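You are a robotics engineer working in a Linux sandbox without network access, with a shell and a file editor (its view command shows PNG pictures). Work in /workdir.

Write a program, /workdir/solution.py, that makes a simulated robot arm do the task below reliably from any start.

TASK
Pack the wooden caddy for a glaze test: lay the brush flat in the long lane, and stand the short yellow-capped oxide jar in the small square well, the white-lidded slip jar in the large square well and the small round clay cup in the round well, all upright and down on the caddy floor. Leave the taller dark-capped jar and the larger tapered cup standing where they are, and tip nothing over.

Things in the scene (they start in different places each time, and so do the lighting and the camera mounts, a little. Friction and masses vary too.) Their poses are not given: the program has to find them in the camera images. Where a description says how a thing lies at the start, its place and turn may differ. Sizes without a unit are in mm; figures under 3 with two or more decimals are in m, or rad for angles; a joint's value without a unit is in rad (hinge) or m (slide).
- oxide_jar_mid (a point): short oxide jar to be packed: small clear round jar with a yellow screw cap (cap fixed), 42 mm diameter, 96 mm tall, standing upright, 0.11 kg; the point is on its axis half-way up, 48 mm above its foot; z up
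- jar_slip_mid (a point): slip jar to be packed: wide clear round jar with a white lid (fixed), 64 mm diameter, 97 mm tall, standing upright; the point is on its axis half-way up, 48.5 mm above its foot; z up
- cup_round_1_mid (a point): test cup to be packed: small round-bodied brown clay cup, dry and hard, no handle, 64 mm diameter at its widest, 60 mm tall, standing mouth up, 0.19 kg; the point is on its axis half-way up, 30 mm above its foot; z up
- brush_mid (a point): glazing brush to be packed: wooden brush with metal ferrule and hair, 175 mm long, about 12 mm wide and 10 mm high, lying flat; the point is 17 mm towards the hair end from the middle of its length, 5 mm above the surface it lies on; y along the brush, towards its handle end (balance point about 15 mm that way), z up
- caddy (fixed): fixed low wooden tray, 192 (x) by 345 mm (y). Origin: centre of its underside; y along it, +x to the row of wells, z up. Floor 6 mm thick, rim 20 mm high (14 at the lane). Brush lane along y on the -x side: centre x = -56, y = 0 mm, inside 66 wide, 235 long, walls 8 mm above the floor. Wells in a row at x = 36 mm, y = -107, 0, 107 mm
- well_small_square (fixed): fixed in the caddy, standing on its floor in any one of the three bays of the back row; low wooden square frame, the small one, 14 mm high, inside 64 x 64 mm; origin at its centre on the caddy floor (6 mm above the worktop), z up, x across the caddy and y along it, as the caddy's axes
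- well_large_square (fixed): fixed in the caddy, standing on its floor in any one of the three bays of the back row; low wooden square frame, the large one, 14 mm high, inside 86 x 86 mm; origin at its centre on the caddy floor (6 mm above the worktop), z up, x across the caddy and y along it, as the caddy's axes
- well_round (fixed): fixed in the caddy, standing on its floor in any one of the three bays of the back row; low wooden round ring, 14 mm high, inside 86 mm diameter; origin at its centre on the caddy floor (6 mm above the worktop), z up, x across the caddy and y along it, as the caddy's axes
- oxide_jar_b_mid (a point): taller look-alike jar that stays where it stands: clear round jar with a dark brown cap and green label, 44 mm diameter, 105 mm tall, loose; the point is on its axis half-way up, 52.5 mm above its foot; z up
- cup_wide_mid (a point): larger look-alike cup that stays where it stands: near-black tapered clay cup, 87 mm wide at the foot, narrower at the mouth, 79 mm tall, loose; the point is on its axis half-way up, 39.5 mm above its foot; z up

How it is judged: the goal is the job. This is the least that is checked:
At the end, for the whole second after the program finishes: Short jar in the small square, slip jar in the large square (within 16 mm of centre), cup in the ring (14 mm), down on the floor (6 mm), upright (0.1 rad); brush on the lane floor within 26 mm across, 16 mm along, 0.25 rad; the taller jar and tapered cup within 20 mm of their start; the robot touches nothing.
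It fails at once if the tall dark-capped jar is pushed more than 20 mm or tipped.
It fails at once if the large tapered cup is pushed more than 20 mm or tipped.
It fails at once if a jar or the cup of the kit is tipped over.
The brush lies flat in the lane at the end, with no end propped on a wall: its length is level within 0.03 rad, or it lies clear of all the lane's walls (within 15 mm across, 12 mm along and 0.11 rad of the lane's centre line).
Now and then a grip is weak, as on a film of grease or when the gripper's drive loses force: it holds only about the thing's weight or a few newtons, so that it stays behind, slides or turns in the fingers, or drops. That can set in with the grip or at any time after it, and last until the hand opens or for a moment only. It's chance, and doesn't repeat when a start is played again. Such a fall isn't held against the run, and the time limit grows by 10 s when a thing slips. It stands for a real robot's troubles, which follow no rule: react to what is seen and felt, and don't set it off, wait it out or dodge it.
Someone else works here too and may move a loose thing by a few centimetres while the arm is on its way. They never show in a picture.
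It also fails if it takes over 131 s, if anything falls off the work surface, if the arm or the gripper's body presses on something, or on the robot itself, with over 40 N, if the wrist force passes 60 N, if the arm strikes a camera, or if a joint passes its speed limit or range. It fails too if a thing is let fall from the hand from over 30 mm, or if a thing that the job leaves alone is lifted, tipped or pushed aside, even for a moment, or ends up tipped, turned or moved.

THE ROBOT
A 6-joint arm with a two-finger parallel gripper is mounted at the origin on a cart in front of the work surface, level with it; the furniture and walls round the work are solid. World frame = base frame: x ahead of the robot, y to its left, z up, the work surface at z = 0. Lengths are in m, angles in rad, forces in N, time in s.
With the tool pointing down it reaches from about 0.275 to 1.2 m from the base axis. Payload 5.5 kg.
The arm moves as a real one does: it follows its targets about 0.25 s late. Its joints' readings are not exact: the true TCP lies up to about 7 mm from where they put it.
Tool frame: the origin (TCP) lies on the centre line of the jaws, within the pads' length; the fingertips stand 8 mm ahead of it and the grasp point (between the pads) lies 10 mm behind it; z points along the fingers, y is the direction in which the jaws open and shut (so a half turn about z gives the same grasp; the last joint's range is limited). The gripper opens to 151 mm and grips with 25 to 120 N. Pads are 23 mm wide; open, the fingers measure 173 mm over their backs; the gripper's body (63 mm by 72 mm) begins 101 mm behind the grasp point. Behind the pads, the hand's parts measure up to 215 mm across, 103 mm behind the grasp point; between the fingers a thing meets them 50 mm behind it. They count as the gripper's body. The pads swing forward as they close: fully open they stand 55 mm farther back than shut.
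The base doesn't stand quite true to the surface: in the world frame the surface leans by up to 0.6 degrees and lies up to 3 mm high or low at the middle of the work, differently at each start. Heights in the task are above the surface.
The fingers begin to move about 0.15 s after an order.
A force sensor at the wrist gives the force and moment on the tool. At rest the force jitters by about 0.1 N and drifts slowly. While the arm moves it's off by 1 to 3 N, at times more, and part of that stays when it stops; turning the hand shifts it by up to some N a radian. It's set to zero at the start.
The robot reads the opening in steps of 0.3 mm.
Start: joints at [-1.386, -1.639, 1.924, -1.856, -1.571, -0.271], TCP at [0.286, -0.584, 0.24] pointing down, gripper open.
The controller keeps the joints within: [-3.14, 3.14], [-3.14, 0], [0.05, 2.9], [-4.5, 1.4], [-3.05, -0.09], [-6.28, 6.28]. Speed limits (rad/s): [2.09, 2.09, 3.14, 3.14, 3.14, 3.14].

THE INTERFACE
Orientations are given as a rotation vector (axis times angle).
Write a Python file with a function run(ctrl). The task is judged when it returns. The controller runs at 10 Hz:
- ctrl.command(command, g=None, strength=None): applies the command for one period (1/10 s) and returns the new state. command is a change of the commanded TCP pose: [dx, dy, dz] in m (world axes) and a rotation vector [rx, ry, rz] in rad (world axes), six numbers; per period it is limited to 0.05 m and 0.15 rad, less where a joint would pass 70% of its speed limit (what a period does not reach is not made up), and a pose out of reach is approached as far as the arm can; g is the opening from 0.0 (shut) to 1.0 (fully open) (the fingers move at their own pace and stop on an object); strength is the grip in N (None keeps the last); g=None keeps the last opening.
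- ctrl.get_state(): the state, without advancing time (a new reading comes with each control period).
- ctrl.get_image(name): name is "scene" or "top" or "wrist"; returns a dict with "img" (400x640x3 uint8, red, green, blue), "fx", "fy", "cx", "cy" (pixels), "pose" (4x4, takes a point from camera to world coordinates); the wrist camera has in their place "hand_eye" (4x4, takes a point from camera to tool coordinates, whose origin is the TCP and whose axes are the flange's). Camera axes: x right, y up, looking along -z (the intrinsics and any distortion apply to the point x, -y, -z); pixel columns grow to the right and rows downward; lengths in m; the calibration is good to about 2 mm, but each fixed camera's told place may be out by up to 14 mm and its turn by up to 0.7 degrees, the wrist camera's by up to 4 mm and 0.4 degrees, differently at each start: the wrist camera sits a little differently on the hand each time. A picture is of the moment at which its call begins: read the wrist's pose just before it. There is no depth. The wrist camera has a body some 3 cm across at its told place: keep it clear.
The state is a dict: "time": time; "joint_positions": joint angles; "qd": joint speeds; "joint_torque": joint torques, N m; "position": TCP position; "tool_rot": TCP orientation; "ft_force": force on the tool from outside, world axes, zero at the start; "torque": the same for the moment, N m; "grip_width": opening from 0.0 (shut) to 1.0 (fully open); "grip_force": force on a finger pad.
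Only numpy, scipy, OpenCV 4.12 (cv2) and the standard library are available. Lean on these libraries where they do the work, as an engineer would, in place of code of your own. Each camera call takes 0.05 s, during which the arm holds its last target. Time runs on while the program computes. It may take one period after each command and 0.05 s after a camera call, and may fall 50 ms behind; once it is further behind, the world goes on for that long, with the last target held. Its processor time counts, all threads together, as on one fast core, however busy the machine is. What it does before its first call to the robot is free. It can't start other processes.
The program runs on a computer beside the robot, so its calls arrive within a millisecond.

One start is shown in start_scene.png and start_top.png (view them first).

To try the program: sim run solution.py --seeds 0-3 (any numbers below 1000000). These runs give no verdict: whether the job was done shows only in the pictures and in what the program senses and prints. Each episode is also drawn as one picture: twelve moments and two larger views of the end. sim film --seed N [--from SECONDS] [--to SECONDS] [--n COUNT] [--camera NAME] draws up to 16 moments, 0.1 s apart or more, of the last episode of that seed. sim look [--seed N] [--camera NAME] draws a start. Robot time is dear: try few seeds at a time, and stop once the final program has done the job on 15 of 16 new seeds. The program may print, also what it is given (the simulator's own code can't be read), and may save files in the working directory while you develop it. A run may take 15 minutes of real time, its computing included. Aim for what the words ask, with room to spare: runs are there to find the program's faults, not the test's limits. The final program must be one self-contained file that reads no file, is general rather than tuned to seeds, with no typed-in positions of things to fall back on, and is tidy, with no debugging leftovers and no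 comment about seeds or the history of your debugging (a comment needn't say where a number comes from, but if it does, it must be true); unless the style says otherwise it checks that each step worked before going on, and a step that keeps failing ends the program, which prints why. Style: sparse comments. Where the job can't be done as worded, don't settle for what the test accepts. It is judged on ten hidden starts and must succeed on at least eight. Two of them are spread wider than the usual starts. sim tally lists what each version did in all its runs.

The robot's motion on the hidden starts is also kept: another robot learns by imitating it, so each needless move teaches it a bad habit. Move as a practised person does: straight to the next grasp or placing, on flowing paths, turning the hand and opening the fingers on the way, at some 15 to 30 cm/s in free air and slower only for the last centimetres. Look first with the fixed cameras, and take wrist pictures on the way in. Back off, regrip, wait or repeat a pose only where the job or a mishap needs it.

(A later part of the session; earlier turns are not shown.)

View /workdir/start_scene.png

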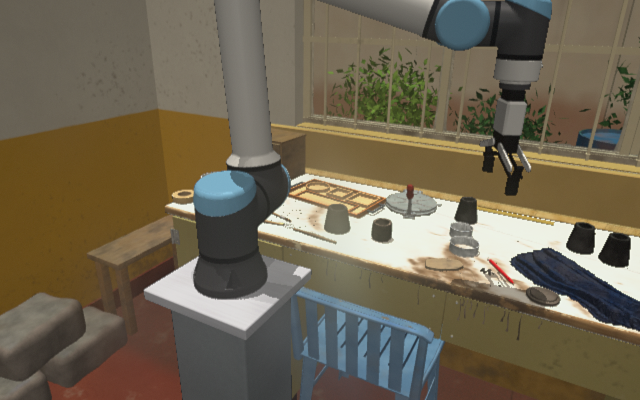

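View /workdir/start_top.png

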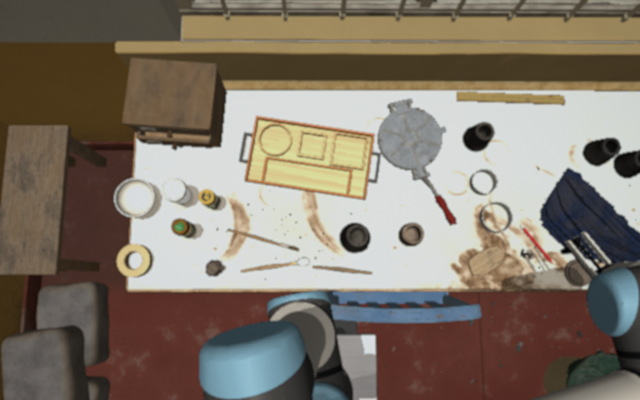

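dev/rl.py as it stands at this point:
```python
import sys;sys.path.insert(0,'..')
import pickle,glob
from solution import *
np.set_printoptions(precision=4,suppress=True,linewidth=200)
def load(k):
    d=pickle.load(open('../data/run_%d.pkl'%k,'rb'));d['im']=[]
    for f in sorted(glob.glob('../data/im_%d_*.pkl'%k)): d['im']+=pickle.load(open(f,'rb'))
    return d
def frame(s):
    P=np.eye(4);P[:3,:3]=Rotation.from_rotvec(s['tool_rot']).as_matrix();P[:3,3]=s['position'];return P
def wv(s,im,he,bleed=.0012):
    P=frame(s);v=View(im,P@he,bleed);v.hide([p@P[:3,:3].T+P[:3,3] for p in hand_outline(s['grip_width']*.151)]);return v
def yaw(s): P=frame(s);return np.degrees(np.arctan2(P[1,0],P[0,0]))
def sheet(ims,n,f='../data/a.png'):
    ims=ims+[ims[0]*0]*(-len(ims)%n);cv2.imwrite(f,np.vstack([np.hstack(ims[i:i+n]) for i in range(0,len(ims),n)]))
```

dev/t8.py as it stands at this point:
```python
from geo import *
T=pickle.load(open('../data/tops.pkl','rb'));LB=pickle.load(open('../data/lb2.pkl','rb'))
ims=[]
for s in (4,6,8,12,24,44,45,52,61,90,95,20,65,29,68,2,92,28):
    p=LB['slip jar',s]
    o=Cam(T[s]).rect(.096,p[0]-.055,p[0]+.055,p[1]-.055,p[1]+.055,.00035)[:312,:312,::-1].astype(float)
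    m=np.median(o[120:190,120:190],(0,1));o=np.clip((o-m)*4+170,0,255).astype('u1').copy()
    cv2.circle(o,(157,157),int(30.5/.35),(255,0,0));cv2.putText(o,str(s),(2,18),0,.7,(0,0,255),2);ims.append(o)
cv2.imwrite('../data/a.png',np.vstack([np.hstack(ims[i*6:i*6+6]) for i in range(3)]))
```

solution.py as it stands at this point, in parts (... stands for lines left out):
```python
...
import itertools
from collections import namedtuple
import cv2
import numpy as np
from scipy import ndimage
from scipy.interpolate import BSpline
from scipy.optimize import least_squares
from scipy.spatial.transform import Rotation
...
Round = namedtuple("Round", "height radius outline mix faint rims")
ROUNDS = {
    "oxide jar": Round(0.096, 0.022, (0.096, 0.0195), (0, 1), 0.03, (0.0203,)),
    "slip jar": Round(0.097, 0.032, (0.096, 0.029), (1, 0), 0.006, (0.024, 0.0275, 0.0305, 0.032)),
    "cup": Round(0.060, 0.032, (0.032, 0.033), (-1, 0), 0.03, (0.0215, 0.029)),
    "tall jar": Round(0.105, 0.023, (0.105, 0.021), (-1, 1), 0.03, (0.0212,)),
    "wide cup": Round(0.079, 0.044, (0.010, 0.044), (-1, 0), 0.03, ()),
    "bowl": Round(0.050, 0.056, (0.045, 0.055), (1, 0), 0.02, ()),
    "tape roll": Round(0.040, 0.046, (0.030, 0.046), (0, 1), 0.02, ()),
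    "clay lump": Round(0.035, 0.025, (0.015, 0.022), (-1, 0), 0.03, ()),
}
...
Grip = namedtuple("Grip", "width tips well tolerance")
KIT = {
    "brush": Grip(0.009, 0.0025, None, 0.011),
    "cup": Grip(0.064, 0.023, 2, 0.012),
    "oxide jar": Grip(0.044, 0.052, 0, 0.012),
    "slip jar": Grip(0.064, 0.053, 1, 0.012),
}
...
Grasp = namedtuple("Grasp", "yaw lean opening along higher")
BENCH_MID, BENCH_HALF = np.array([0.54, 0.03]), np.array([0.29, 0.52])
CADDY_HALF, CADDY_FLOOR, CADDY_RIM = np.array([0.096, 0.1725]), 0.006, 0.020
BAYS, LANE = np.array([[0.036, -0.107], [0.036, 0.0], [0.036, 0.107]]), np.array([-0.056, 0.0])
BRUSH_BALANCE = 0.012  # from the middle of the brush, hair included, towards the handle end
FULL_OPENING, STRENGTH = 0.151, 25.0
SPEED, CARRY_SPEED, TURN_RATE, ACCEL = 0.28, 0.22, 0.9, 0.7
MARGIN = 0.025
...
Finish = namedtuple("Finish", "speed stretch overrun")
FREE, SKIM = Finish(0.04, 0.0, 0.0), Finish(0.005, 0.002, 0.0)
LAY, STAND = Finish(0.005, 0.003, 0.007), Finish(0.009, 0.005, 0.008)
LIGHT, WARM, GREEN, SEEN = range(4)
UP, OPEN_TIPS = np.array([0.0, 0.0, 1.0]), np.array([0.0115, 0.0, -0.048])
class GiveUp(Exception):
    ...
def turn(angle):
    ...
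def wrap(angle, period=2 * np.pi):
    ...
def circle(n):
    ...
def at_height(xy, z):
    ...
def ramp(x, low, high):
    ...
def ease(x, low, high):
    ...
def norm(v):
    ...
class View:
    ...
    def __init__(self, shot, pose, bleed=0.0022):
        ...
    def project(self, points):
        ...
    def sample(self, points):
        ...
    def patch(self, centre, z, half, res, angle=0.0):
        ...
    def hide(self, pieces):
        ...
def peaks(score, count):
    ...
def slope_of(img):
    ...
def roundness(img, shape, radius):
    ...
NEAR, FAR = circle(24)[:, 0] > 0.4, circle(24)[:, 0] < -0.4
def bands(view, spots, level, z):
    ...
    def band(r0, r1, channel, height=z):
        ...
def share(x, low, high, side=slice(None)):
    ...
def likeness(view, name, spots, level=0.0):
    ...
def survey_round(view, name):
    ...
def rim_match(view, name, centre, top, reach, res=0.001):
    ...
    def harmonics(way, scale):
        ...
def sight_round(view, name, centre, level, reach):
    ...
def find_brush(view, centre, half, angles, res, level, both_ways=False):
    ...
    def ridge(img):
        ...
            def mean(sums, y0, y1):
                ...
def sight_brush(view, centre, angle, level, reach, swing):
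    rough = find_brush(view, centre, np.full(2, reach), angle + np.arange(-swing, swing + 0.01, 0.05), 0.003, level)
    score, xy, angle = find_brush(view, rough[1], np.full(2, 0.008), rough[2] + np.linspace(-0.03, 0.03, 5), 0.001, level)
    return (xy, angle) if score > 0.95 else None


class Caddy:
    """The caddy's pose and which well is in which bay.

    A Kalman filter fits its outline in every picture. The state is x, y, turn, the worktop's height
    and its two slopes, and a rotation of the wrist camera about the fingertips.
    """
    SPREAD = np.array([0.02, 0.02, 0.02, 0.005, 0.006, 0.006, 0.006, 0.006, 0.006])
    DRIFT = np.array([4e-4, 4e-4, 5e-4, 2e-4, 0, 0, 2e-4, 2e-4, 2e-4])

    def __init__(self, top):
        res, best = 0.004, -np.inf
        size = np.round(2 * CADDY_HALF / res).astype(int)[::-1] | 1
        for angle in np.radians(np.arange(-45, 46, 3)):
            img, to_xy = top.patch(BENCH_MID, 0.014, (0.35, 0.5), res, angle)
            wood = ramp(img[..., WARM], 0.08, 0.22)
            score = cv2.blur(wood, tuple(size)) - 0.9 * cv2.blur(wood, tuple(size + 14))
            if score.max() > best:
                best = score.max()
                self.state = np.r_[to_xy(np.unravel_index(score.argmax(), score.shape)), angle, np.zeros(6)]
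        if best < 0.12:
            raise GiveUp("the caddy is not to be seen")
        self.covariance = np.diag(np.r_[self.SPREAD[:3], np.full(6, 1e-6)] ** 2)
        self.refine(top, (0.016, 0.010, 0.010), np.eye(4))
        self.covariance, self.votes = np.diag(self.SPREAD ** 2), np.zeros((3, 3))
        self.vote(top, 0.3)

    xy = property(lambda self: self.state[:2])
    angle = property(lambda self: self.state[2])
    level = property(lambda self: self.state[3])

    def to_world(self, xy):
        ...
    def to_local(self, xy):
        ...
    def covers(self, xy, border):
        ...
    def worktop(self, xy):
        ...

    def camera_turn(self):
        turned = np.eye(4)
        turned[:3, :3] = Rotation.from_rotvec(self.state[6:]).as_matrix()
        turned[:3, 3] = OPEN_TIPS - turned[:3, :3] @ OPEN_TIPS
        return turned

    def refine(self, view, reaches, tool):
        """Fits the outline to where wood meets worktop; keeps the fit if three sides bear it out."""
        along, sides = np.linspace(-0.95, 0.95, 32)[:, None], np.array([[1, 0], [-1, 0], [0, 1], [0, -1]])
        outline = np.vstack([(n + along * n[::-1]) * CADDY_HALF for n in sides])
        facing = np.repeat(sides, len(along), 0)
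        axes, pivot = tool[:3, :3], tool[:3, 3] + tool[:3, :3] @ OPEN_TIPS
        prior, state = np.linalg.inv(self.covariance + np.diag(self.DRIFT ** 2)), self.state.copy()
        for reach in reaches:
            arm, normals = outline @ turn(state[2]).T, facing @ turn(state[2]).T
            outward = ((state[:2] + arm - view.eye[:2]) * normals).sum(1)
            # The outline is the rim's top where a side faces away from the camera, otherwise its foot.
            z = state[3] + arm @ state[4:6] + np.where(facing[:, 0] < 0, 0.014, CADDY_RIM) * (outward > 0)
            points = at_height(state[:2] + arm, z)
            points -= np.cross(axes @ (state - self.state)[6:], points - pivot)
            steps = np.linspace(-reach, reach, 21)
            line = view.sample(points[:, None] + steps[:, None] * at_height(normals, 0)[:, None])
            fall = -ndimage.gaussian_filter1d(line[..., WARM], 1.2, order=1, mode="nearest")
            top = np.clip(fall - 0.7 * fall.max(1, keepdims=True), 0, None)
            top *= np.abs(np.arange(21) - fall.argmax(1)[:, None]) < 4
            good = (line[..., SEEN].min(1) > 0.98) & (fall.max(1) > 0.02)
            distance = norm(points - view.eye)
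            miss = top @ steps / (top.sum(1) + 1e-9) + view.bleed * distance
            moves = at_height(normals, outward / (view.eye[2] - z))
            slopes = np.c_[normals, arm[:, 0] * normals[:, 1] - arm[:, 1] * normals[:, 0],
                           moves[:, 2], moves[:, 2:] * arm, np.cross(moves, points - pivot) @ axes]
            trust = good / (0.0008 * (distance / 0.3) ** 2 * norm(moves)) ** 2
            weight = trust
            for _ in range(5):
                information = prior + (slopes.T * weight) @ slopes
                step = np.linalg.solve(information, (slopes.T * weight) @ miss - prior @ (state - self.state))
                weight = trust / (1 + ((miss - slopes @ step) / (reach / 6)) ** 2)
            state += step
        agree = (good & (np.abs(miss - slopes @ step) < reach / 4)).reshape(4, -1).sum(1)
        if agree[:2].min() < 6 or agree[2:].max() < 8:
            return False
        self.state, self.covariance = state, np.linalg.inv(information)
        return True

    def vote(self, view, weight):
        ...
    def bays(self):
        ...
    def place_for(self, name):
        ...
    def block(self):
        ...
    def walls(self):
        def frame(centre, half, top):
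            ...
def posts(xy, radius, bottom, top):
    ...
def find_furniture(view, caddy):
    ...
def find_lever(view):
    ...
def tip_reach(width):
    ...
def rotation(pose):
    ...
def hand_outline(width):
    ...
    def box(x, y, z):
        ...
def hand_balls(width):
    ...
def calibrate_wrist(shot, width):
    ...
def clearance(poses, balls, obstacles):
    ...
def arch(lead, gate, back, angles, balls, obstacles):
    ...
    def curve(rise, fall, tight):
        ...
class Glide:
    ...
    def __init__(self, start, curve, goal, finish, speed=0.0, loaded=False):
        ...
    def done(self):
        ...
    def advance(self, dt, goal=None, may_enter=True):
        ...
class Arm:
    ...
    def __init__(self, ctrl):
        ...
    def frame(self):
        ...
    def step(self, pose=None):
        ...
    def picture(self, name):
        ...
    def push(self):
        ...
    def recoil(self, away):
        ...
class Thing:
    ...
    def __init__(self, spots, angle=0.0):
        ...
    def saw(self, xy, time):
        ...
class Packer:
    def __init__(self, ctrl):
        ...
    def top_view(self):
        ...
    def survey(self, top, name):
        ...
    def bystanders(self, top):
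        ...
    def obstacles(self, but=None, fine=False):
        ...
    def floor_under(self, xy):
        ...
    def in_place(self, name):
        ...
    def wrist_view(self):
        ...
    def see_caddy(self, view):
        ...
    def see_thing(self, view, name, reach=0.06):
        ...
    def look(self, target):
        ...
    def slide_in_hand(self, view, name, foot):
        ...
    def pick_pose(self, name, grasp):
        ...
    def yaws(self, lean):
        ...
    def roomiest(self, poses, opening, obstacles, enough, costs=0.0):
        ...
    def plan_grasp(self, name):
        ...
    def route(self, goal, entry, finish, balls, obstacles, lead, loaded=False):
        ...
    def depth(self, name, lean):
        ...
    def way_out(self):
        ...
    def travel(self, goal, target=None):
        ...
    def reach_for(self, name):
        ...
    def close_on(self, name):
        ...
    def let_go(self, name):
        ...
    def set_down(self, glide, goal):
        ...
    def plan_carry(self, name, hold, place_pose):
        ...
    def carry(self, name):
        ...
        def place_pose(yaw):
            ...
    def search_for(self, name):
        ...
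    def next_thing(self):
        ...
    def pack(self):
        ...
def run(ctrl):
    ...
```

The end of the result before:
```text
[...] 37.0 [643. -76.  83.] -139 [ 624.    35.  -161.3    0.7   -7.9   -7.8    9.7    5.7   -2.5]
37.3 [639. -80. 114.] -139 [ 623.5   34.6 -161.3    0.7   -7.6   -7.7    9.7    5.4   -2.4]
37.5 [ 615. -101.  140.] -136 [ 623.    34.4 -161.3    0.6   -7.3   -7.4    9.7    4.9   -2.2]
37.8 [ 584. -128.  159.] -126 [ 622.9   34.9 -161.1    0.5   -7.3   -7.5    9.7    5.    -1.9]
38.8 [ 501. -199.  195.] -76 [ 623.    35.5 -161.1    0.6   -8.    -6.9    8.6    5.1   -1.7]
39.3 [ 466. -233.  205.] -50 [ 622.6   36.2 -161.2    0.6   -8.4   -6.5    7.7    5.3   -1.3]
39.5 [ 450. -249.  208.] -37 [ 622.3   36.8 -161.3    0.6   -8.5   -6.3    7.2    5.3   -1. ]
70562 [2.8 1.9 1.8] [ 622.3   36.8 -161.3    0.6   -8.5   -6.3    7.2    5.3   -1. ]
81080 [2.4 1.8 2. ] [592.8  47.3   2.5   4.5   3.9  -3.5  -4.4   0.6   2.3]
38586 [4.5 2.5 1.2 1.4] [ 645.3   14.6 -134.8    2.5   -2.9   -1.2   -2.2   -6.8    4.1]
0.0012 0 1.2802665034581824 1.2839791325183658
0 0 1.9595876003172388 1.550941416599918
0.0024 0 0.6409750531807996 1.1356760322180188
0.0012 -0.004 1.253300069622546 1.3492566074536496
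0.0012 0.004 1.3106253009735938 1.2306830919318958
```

```bash
cd /workdir/dev; cat > t24.py <<'E'
from rl import *
import solution,re
src=open('../solution.py').read()
KS=(45348,77322,30601,70562,81080,38586)
D={k:load(k) for k in KS}
exec(re.search(r'def events.*?return out\n',open('t23.py').read(),re.S).group(0))
def fr(d,s,tau):
    st=[x[2] for x in d['st']];i=[x['time'] for x in st].index(s['time']);p=st[max(i-1,0)];dt=s['time']-p['time']
    P=frame(s)
    if dt>0:
        Q=frame(p);u=tau/dt;P[:3,3]+=u*(Q[:3,3]-P[:3,3]);P[:3,:3]=Rotation.from_rotvec(u*Rotation.from_matrix(Q[:3,:3]@P[:3,:3].T).as_rotvec()).as_matrix()@P[:3,:3]
    return P
def ev(a):
    tau,bleed,sig,subs=a
    G={};s_=src.replace('(0.0008 * (dist','(%g * (dist'%sig)
    for x,y in subs: assert x in s_;s_=s_.replace(x,y)
    exec(s_,G);E=[];J=[];N=0;Wd=[]
    for k,d in D.items():
        c=G['Caddy'](View(d['im'][1][2],d['im'][1][2]['pose']));first=True;H=[];he=d['he']
        for n,s,im in d['im'][2:]:
            if n!='wrist':continue
            P=fr(d,s,tau);v=View(im,P@c.camera_turn()@he,bleed);v.hide([p@P[:3,:3].T+P[:3,3] for p in hand_outline(s['grip_width']*.151)])
            if c.refine(v,(.035,.02,.01,.006) if first else (.01,.006),P): first=False;H.append((s['time'],c.state.copy()))
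        def lv(s):
            x=[h for t,h in H if t<=s['time']][-1];return x[3]+(s['position'][:2]-x[:2])@x[4:6]
        E+=[(b['position'][2]-lv(b)-.006)-(a['position'][2]-lv(a)) for a,b in events(d)]
        X=np.array([h for t,h in H if t>3]);J.append(X.std(0));N+=len(H);Wd.append(round(X[:,1].std()*1000,1))
    return '%s gap %.2f+-%.2f n %d wander %s %s'%(a,np.mean(E)*1000,np.std(E)*1000,N,(np.mean(J,0)*1000).round(2),np.array(Wd))
if __name__=='__main__':
    from multiprocessing import Pool
    A=eval(sys.argv[1])
    for r in Pool(4).map(ev,A):print(r)
E
python3 t24.py "[(t,.002,.0008,[]) for t in (0,.005,.01,.015)]+[(.008,b,s,[]) for b in (.002,.003) for s in (.0015,.003)]"
```

```text
(0, 0.002, 0.0008, []) gap 0.85+-1.15 n 295 wander [0.63 0.74 1.27 0.61 1.34 0.91 1.81 0.93 1.14] [0.5 0.8 0.4 1.2 0.9 0.7]
(0.005, 0.002, 0.0008, []) gap 0.75+-1.33 n 308 wander [0.6  0.86 1.5  0.7  1.38 0.8  1.48 0.98 1.5 ] [0.7 0.9 0.7 0.7 1.3 1. ]
(0.01, 0.002, 0.0008, []) gap 0.52+-1.35 n 291 wander [0.88 1.24 1.94 0.92 1.54 1.14 1.81 1.54 2.06] [1.1 1.6 1.2 0.5 1.6 1.4]
(0.015, 0.002, 0.0008, []) gap 0.74+-1.55 n 248 wander [1.22 1.86 2.6  1.13 2.33 1.85 2.57 2.03 2.5 ] [1.7 2.6 2.  0.8 2.  2. ]
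(0.008, 0.002, 0.0015, []) gap 1.00+-1.22 n 277 wander [0.58 1.01 1.62 0.71 1.14 1.1  1.56 0.98 1.6 ] [0.7 1.3 1.1 0.4 1.3 1.2]
(0.008, 0.002, 0.003, []) gap 1.01+-1.38 n 249 wander [0.48 0.84 1.24 0.43 0.9  0.96 0.69 0.75 1.05] [0.6 0.9 0.9 0.5 1.3 1. ]
(0.008, 0.003, 0.0015, []) gap 0.60+-1.22 n 275 wander [0.56 1.03 1.61 0.67 1.14 1.08 1.54 1.03 1.67] [0.7 1.3 1.2 0.6 1.3 1.2]
(0.008, 0.003, 0.003, []) gap 0.77+-1.44 n 260 wander [0.46 0.88 1.29 0.46 0.91 0.96 0.75 0.77 1.08] [0.5 0.9 1.1 0.7 1.3 0.9]
```

```bash
cd /workdir; python3 - <<'E'
s=open('solution.py').read()
def rep(a,b,n=1):
    global s
    assert s.count(a)==n,(a,s.count(a));s=s.replace(a,b)
rep('''    and its two slopes, and a rotation of the wrist camera about the fingertips.''','''    and its two slopes, a rotation of the wrist camera about the fingertips, and its pictures' delay.''')
rep("0.006, 0.006, 0.006, 0.006, 0.006])","0.006, 0.006, 0.005, 0.005, 0.005, 0.005])")
rep("2e-4, 2e-4, 2e-4])","2e-4, 2e-4, 2e-4, 0])")
rep("angle, np.zeros(6)]","angle, np.zeros(7)]");rep("np.full(6, 1e-6)","np.full(7, 1e-6)")
rep("(0.016, 0.010, 0.010), np.eye(4))","(0.016, 0.010, 0.010), np.eye(4), np.zeros(6))")
rep("self.state[6:]).as_matrix","self.state[6:9]).as_matrix")
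rep("    level = property(lambda self: self.state[3])\n","    level = property(lambda self: self.state[3])\n    delay = property(lambda self: self.state[9])\n")
rep("reaches, tool):","reaches, tool, twist):")
rep('''            points -= np.cross(axes @ (state - self.state)[6:], points - pivot)
''','''            flow, change = twist[:3] + np.cross(twist[3:], points - tool[:3, 3]), state - self.state
            points += flow * change[9] - np.cross(axes @ change[6:9], points - pivot)
''')
rep("np.cross(moves, points - pivot) @ axes]","np.cross(moves, points - pivot) @ axes,\n                           (moves * flow).sum(1)]")
rep("prior @ (state - self.state))","prior @ change)")
rep("        if agree[:2].min() < 6 or agree[2:].max() < 8:","        if (agree >= 7).sum() < 3:")
open('solution.py','w').write(s)
s=open('dev/t24.py').read()
rep("P=fr(d,s,tau);","P=fr(d,s,c.delay);Q=fr(d,s,c.delay+.01);tw=np.r_[P[:3,3]-Q[:3,3],Rotation.from_matrix(P[:3,:3]@Q[:3,:3].T).as_rotvec()]/.01;")
rep("(.01,.006),P)","(.01,.006),P,tw)");rep("Wd.append(round(X[:,1].std()*1000,1))","Wd.append(round(X[-1,9]*1000,1))")
open('dev/t24.py','w').write(s)
E
cd dev; python3 t24.py "[(0,b,s,u) for u in ([],[('(agree >= 7).sum() < 3','(agree >= 7).sum() < 2+(reaches[0]>.02)')]) for b in (.002,.003) for s in (.0006,.0012)]"
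```

```text
(0, 0.002, 0.0006, []) gap 0.89+-1.19 n 332 wander [0.52 0.6  1.27 0.62 1.24 0.69 1.57 0.94 0.93 0.89] [-0.   3.5 -0.2  9.5  0.1  0.6]
(0, 0.002, 0.0012, []) gap 0.93+-1.03 n 326 wander [0.43 0.57 1.14 0.57 1.21 0.72 1.35 0.62 0.79 0.9 ] [0.  3.6 0.1 9.7 0.2 0.6]
(0, 0.003, 0.0006, []) gap 0.50+-1.26 n 332 wander [0.43 0.7  1.26 0.59 1.23 0.71 1.57 1.   0.92 0.81] [-0.2  3.6 -0.1  9.4  0.   0.4]
(0, 0.003, 0.0012, []) gap 0.46+-0.98 n 322 wander [0.34 0.69 1.11 0.54 1.36 0.72 1.36 0.64 0.82 0.83] [-0.   3.7  0.1  9.6  0.2  0.4]
(0, 0.002, 0.0006, [('(agree >= 7).sum() < 3', '(agree >= 7).sum() < 2+(reaches[0]>.02)')]) gap 0.80+-1.24 n 508 wander [0.49 0.63 1.2  0.57 1.35 0.75 1.17 1.   0.98 0.9 ] [-0.1  3.6 -0.4  9.  -0.1  0.2]
(0, 0.002, 0.0012, [('(agree >= 7).sum() < 3', '(agree >= 7).sum() < 2+(reaches[0]>.02)')]) gap 0.93+-1.05 n 505 wander [0.43 0.59 1.11 0.48 1.29 0.71 0.98 0.69 0.89 0.88] [-0.1  3.8 -0.4  9.  -0.1  0.2]
(0, 0.003, 0.0006, [('(agree >= 7).sum() < 3', '(agree >= 7).sum() < 2+(reaches[0]>.02)')]) gap 0.38+-1.35 n 508 wander [0.4  0.76 1.18 0.51 1.25 0.71 1.11 0.97 0.99 0.75] [-0.2  3.7 -0.5  8.9 -0.1 -0.1]
(0, 0.003, 0.0012, [('(agree >= 7).sum() < 3', '(agree >= 7).sum() < 2+(reaches[0]>.02)')]) gap 0.42+-1.12 n 501 wander [0.35 0.75 1.06 0.4  1.43 0.68 0.88 0.69 0.92 0.77] [-0.2  3.8 -0.5  8.9  0.  -0.1]
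```

```bash
cd /workdir/dev; cat > t25.py <<'E'
from rl import *
from multiprocessing import Pool
KS={45348:(.346,.3825),77322:None,30601:(.463,-.1567),70562:(.419,-.334),81080:(.3427,.3785),38586:(.4848,.2981)}
def work(k):
    d=load(k);out=[];lid=KS[k]
    if lid is None: lid=pickle.load(open('../data/lb2.pkl','rb'))['slip jar',2]
    gs={x[2]['time']:x[1] for x in d['st']};lv={e[0]:e[4] for e in d['ev'] if e[1]=='look'};l=0
    tend=max([t for t,g in gs.items() if g==0]) if k not in (77322,70562) else 99
    for n,s,im in d['im'][2:]:
        if n!='wrist' or gs[s['time']]==0 :continue
        v=wv(s,im,d['he']);c=s['position'][:2]*.3+v.eye[:2]*.7
        fit,vis,xy=rim_match(v,'slip jar',c,.099,.2);cl=peaks(fit,60)
        cl=[q for i,q in enumerate(cl) if (i==0 or norm(cl[:i]-q).min()>15) and fit[tuple(q)]>.2 and vis[tuple(q)]>.65]
        for q in cl:
            p=xy(q);ref=np.array(lid)
            if s['time']>tend: pos=None if p[0]>.55 and -.15<p[1]<.25 else False
            else: pos=norm(p-ref)<(.03 if KS[k] is None else .012)
            if pos is None: continue
            crop=v.patch(p,.099,(.06,.06),.001)[0]
            out.append((k,s['time'],pos,fit[tuple(q)],vis[tuple(q)],p,v.eye,crop))
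    return out
O=sum(Pool(4).map(work,list(KS)),[]);pickle.dump(O,open('../data/lids.pkl','wb'))
print(sum(o[2] for o in O),len(O))
def th(o):
    g=np.clip(o[7][...,0]*140+210,0,255).astype('u1');g=np.dstack([np.clip(g-o[7][...,1]*100,0,255).astype('u1'),g,g])*(o[7][...,3:]>.5).astype('u1')
    return cv2.putText(g[:120,:120].copy(),'%.2f'%o[3],(2,12),0,.45,(0,0,255) if not o[2] else (0,160,0))
P=sorted([o for o in O if o[2]],key=lambda o:o[3]);N=sorted([o for o in O if not o[2]],key=lambda o:-o[3])
sheet([th(o) for o in P[:64]]+[th(o) for o in N[:256:2]],16)
E
python3 t25.py
```

View /workdir/data/a.png

```text
48 867
```

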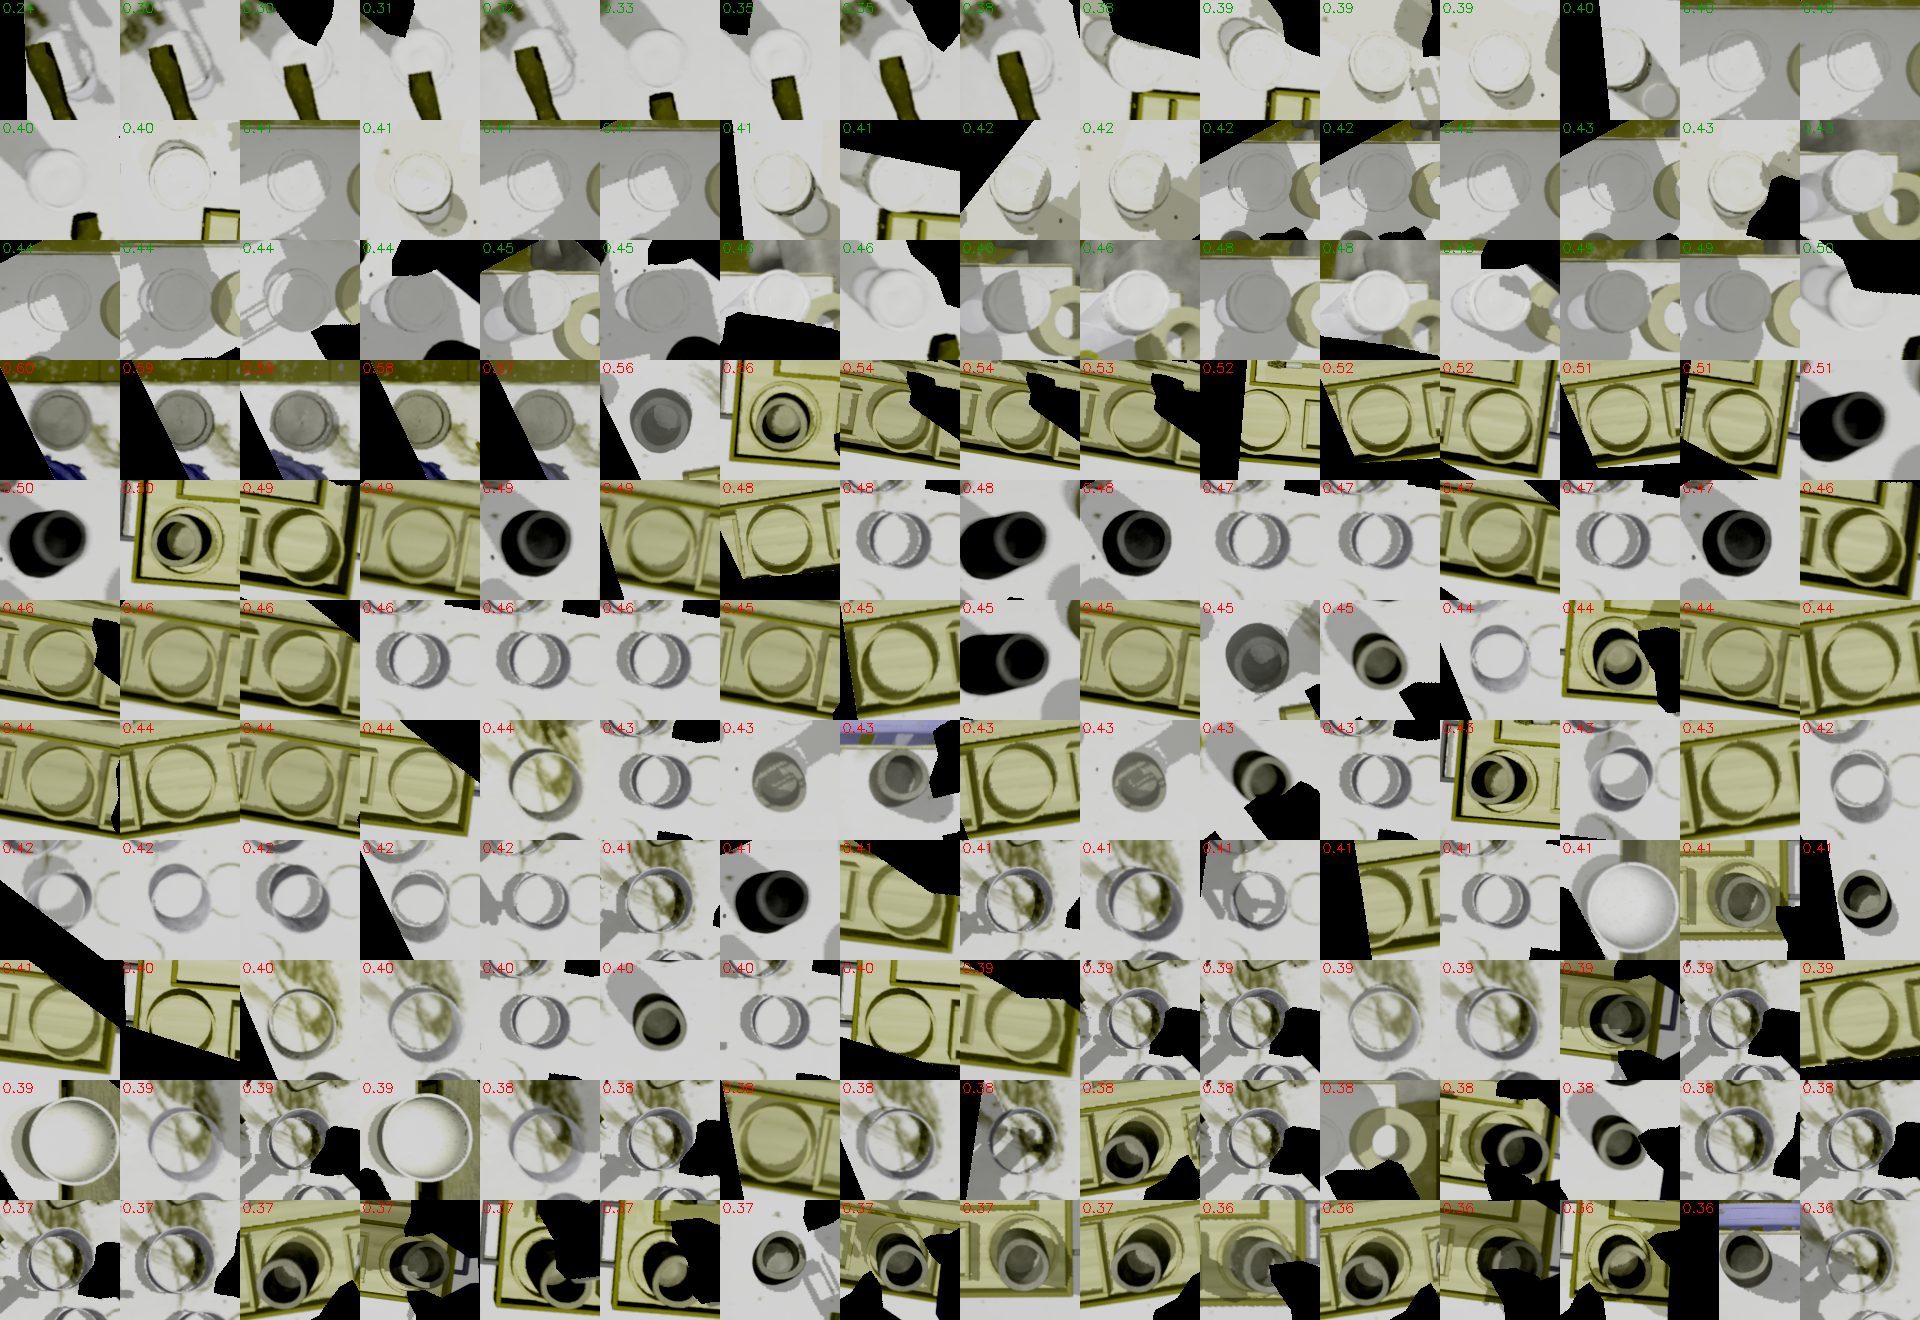

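```bash
cd /workdir/dev; cat > t26.py <<'E'
from rl import *
O=pickle.load(open('../data/lids.pkl','rb'));F=[]
for o in O:
    def band(r0,r1,ch):
        P=60+np.linspace(r0,r1,5)[:,None,None]*1000*circle(24);return cv2.remap(o[7],np.float32(P[...,::-1]),None,1)[...,ch]
    ok=(band(.02,.036,SEEN).min(0)>.98)&(band(.02,.036,GREEN).min(0)>-.4)
    if ok.sum()<8: ok[:]=True
    med=lambda x:np.median(x[...,ok])
    rim=band(.025,.035,LIGHT)
    F.append([o[3],med(band(.004,.028,LIGHT)),med(np.abs(band(.004,.028,WARM))),med(np.ptp(band(.016,.029,LIGHT),axis=0)),med(np.abs(np.diff(rim,2,axis=0)).max(0)),med(band(.02,.03,WARM).max(0)-band(.004,.016,WARM).mean(0))])
F=np.array(F);y=np.array([o[2] for o in O])
print('fit light warm ptp d2 stain');print(np.percentile(F[y],[0,5,50,95,100],axis=0))
g=(F[:,0]>.28)&(F[:,1]>-.9)&(F[:,2]<.12)&(F[:,3]<.16)
print(g[y].mean(),g[~y].sum())
I=np.nonzero(g&~y)[0]
for i in I[:70]:print(O[i][0],O[i][5].round(2),F[i].round(3))
E
python3 t26.py
```

```text
fit light warm ptp d2 stain
[[ 0.2448 -0.4321  0.0047  0.0208  0.0579 -0.0815]
 [ 0.305  -0.4238  0.0072  0.0305  0.0887 -0.0027]
 [ 0.4177 -0.0147  0.0133  0.0576  0.1566  0.012 ]
 [ 0.4896  0.0185  0.0415  0.2717  0.3722  0.0949]
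 [ 0.4994  0.024   0.0485  0.8571  0.4696  0.1741]]
0.875 15
45348 [0.5  0.44] [0.407 0.033 0.003 0.052 0.042 0.007]
30601 [0.52 0.44] [0.387 0.005 0.013 0.015 0.062 0.052]
30601 [0.53 0.45] [0.385 0.005 0.013 0.029 0.036 0.095]
30601 [0.53 0.46] [0.4   0.009 0.013 0.033 0.04  0.104]
70562 [0.5  0.43] [0.362 0.001 0.005 0.16  0.208 0.015]
70562 [0.5  0.45] [0.411 0.023 0.002 0.153 0.333 0.011]
70562 [ 0.56 -0.37] [ 0.294 -0.029  0.004  0.119  0.073  0.061]
70562 [ 0.55 -0.38] [ 0.292 -0.023  0.006  0.148  0.118  0.081]
70562 [ 0.55 -0.38] [ 0.29  -0.016  0.005  0.142  0.138  0.089]
81080 [0.52 0.3 ] [ 0.291 -0.874  0.027  0.134  0.633 -0.   ]
81080 [0.51 0.3 ] [ 0.29  -0.883  0.028  0.05   0.658  0.003]
81080 [0.5  0.32] [ 0.329 -0.828  0.031  0.052  0.625  0.006]
81080 [0.5  0.32] [ 0.305 -0.844  0.029  0.061  0.567  0.004]
81080 [0.5  0.32] [ 0.301 -0.855  0.032  0.051  0.639 -0.002]
81080 [0.5  0.32] [ 0.287 -0.855  0.024  0.062  0.653  0.003]
```

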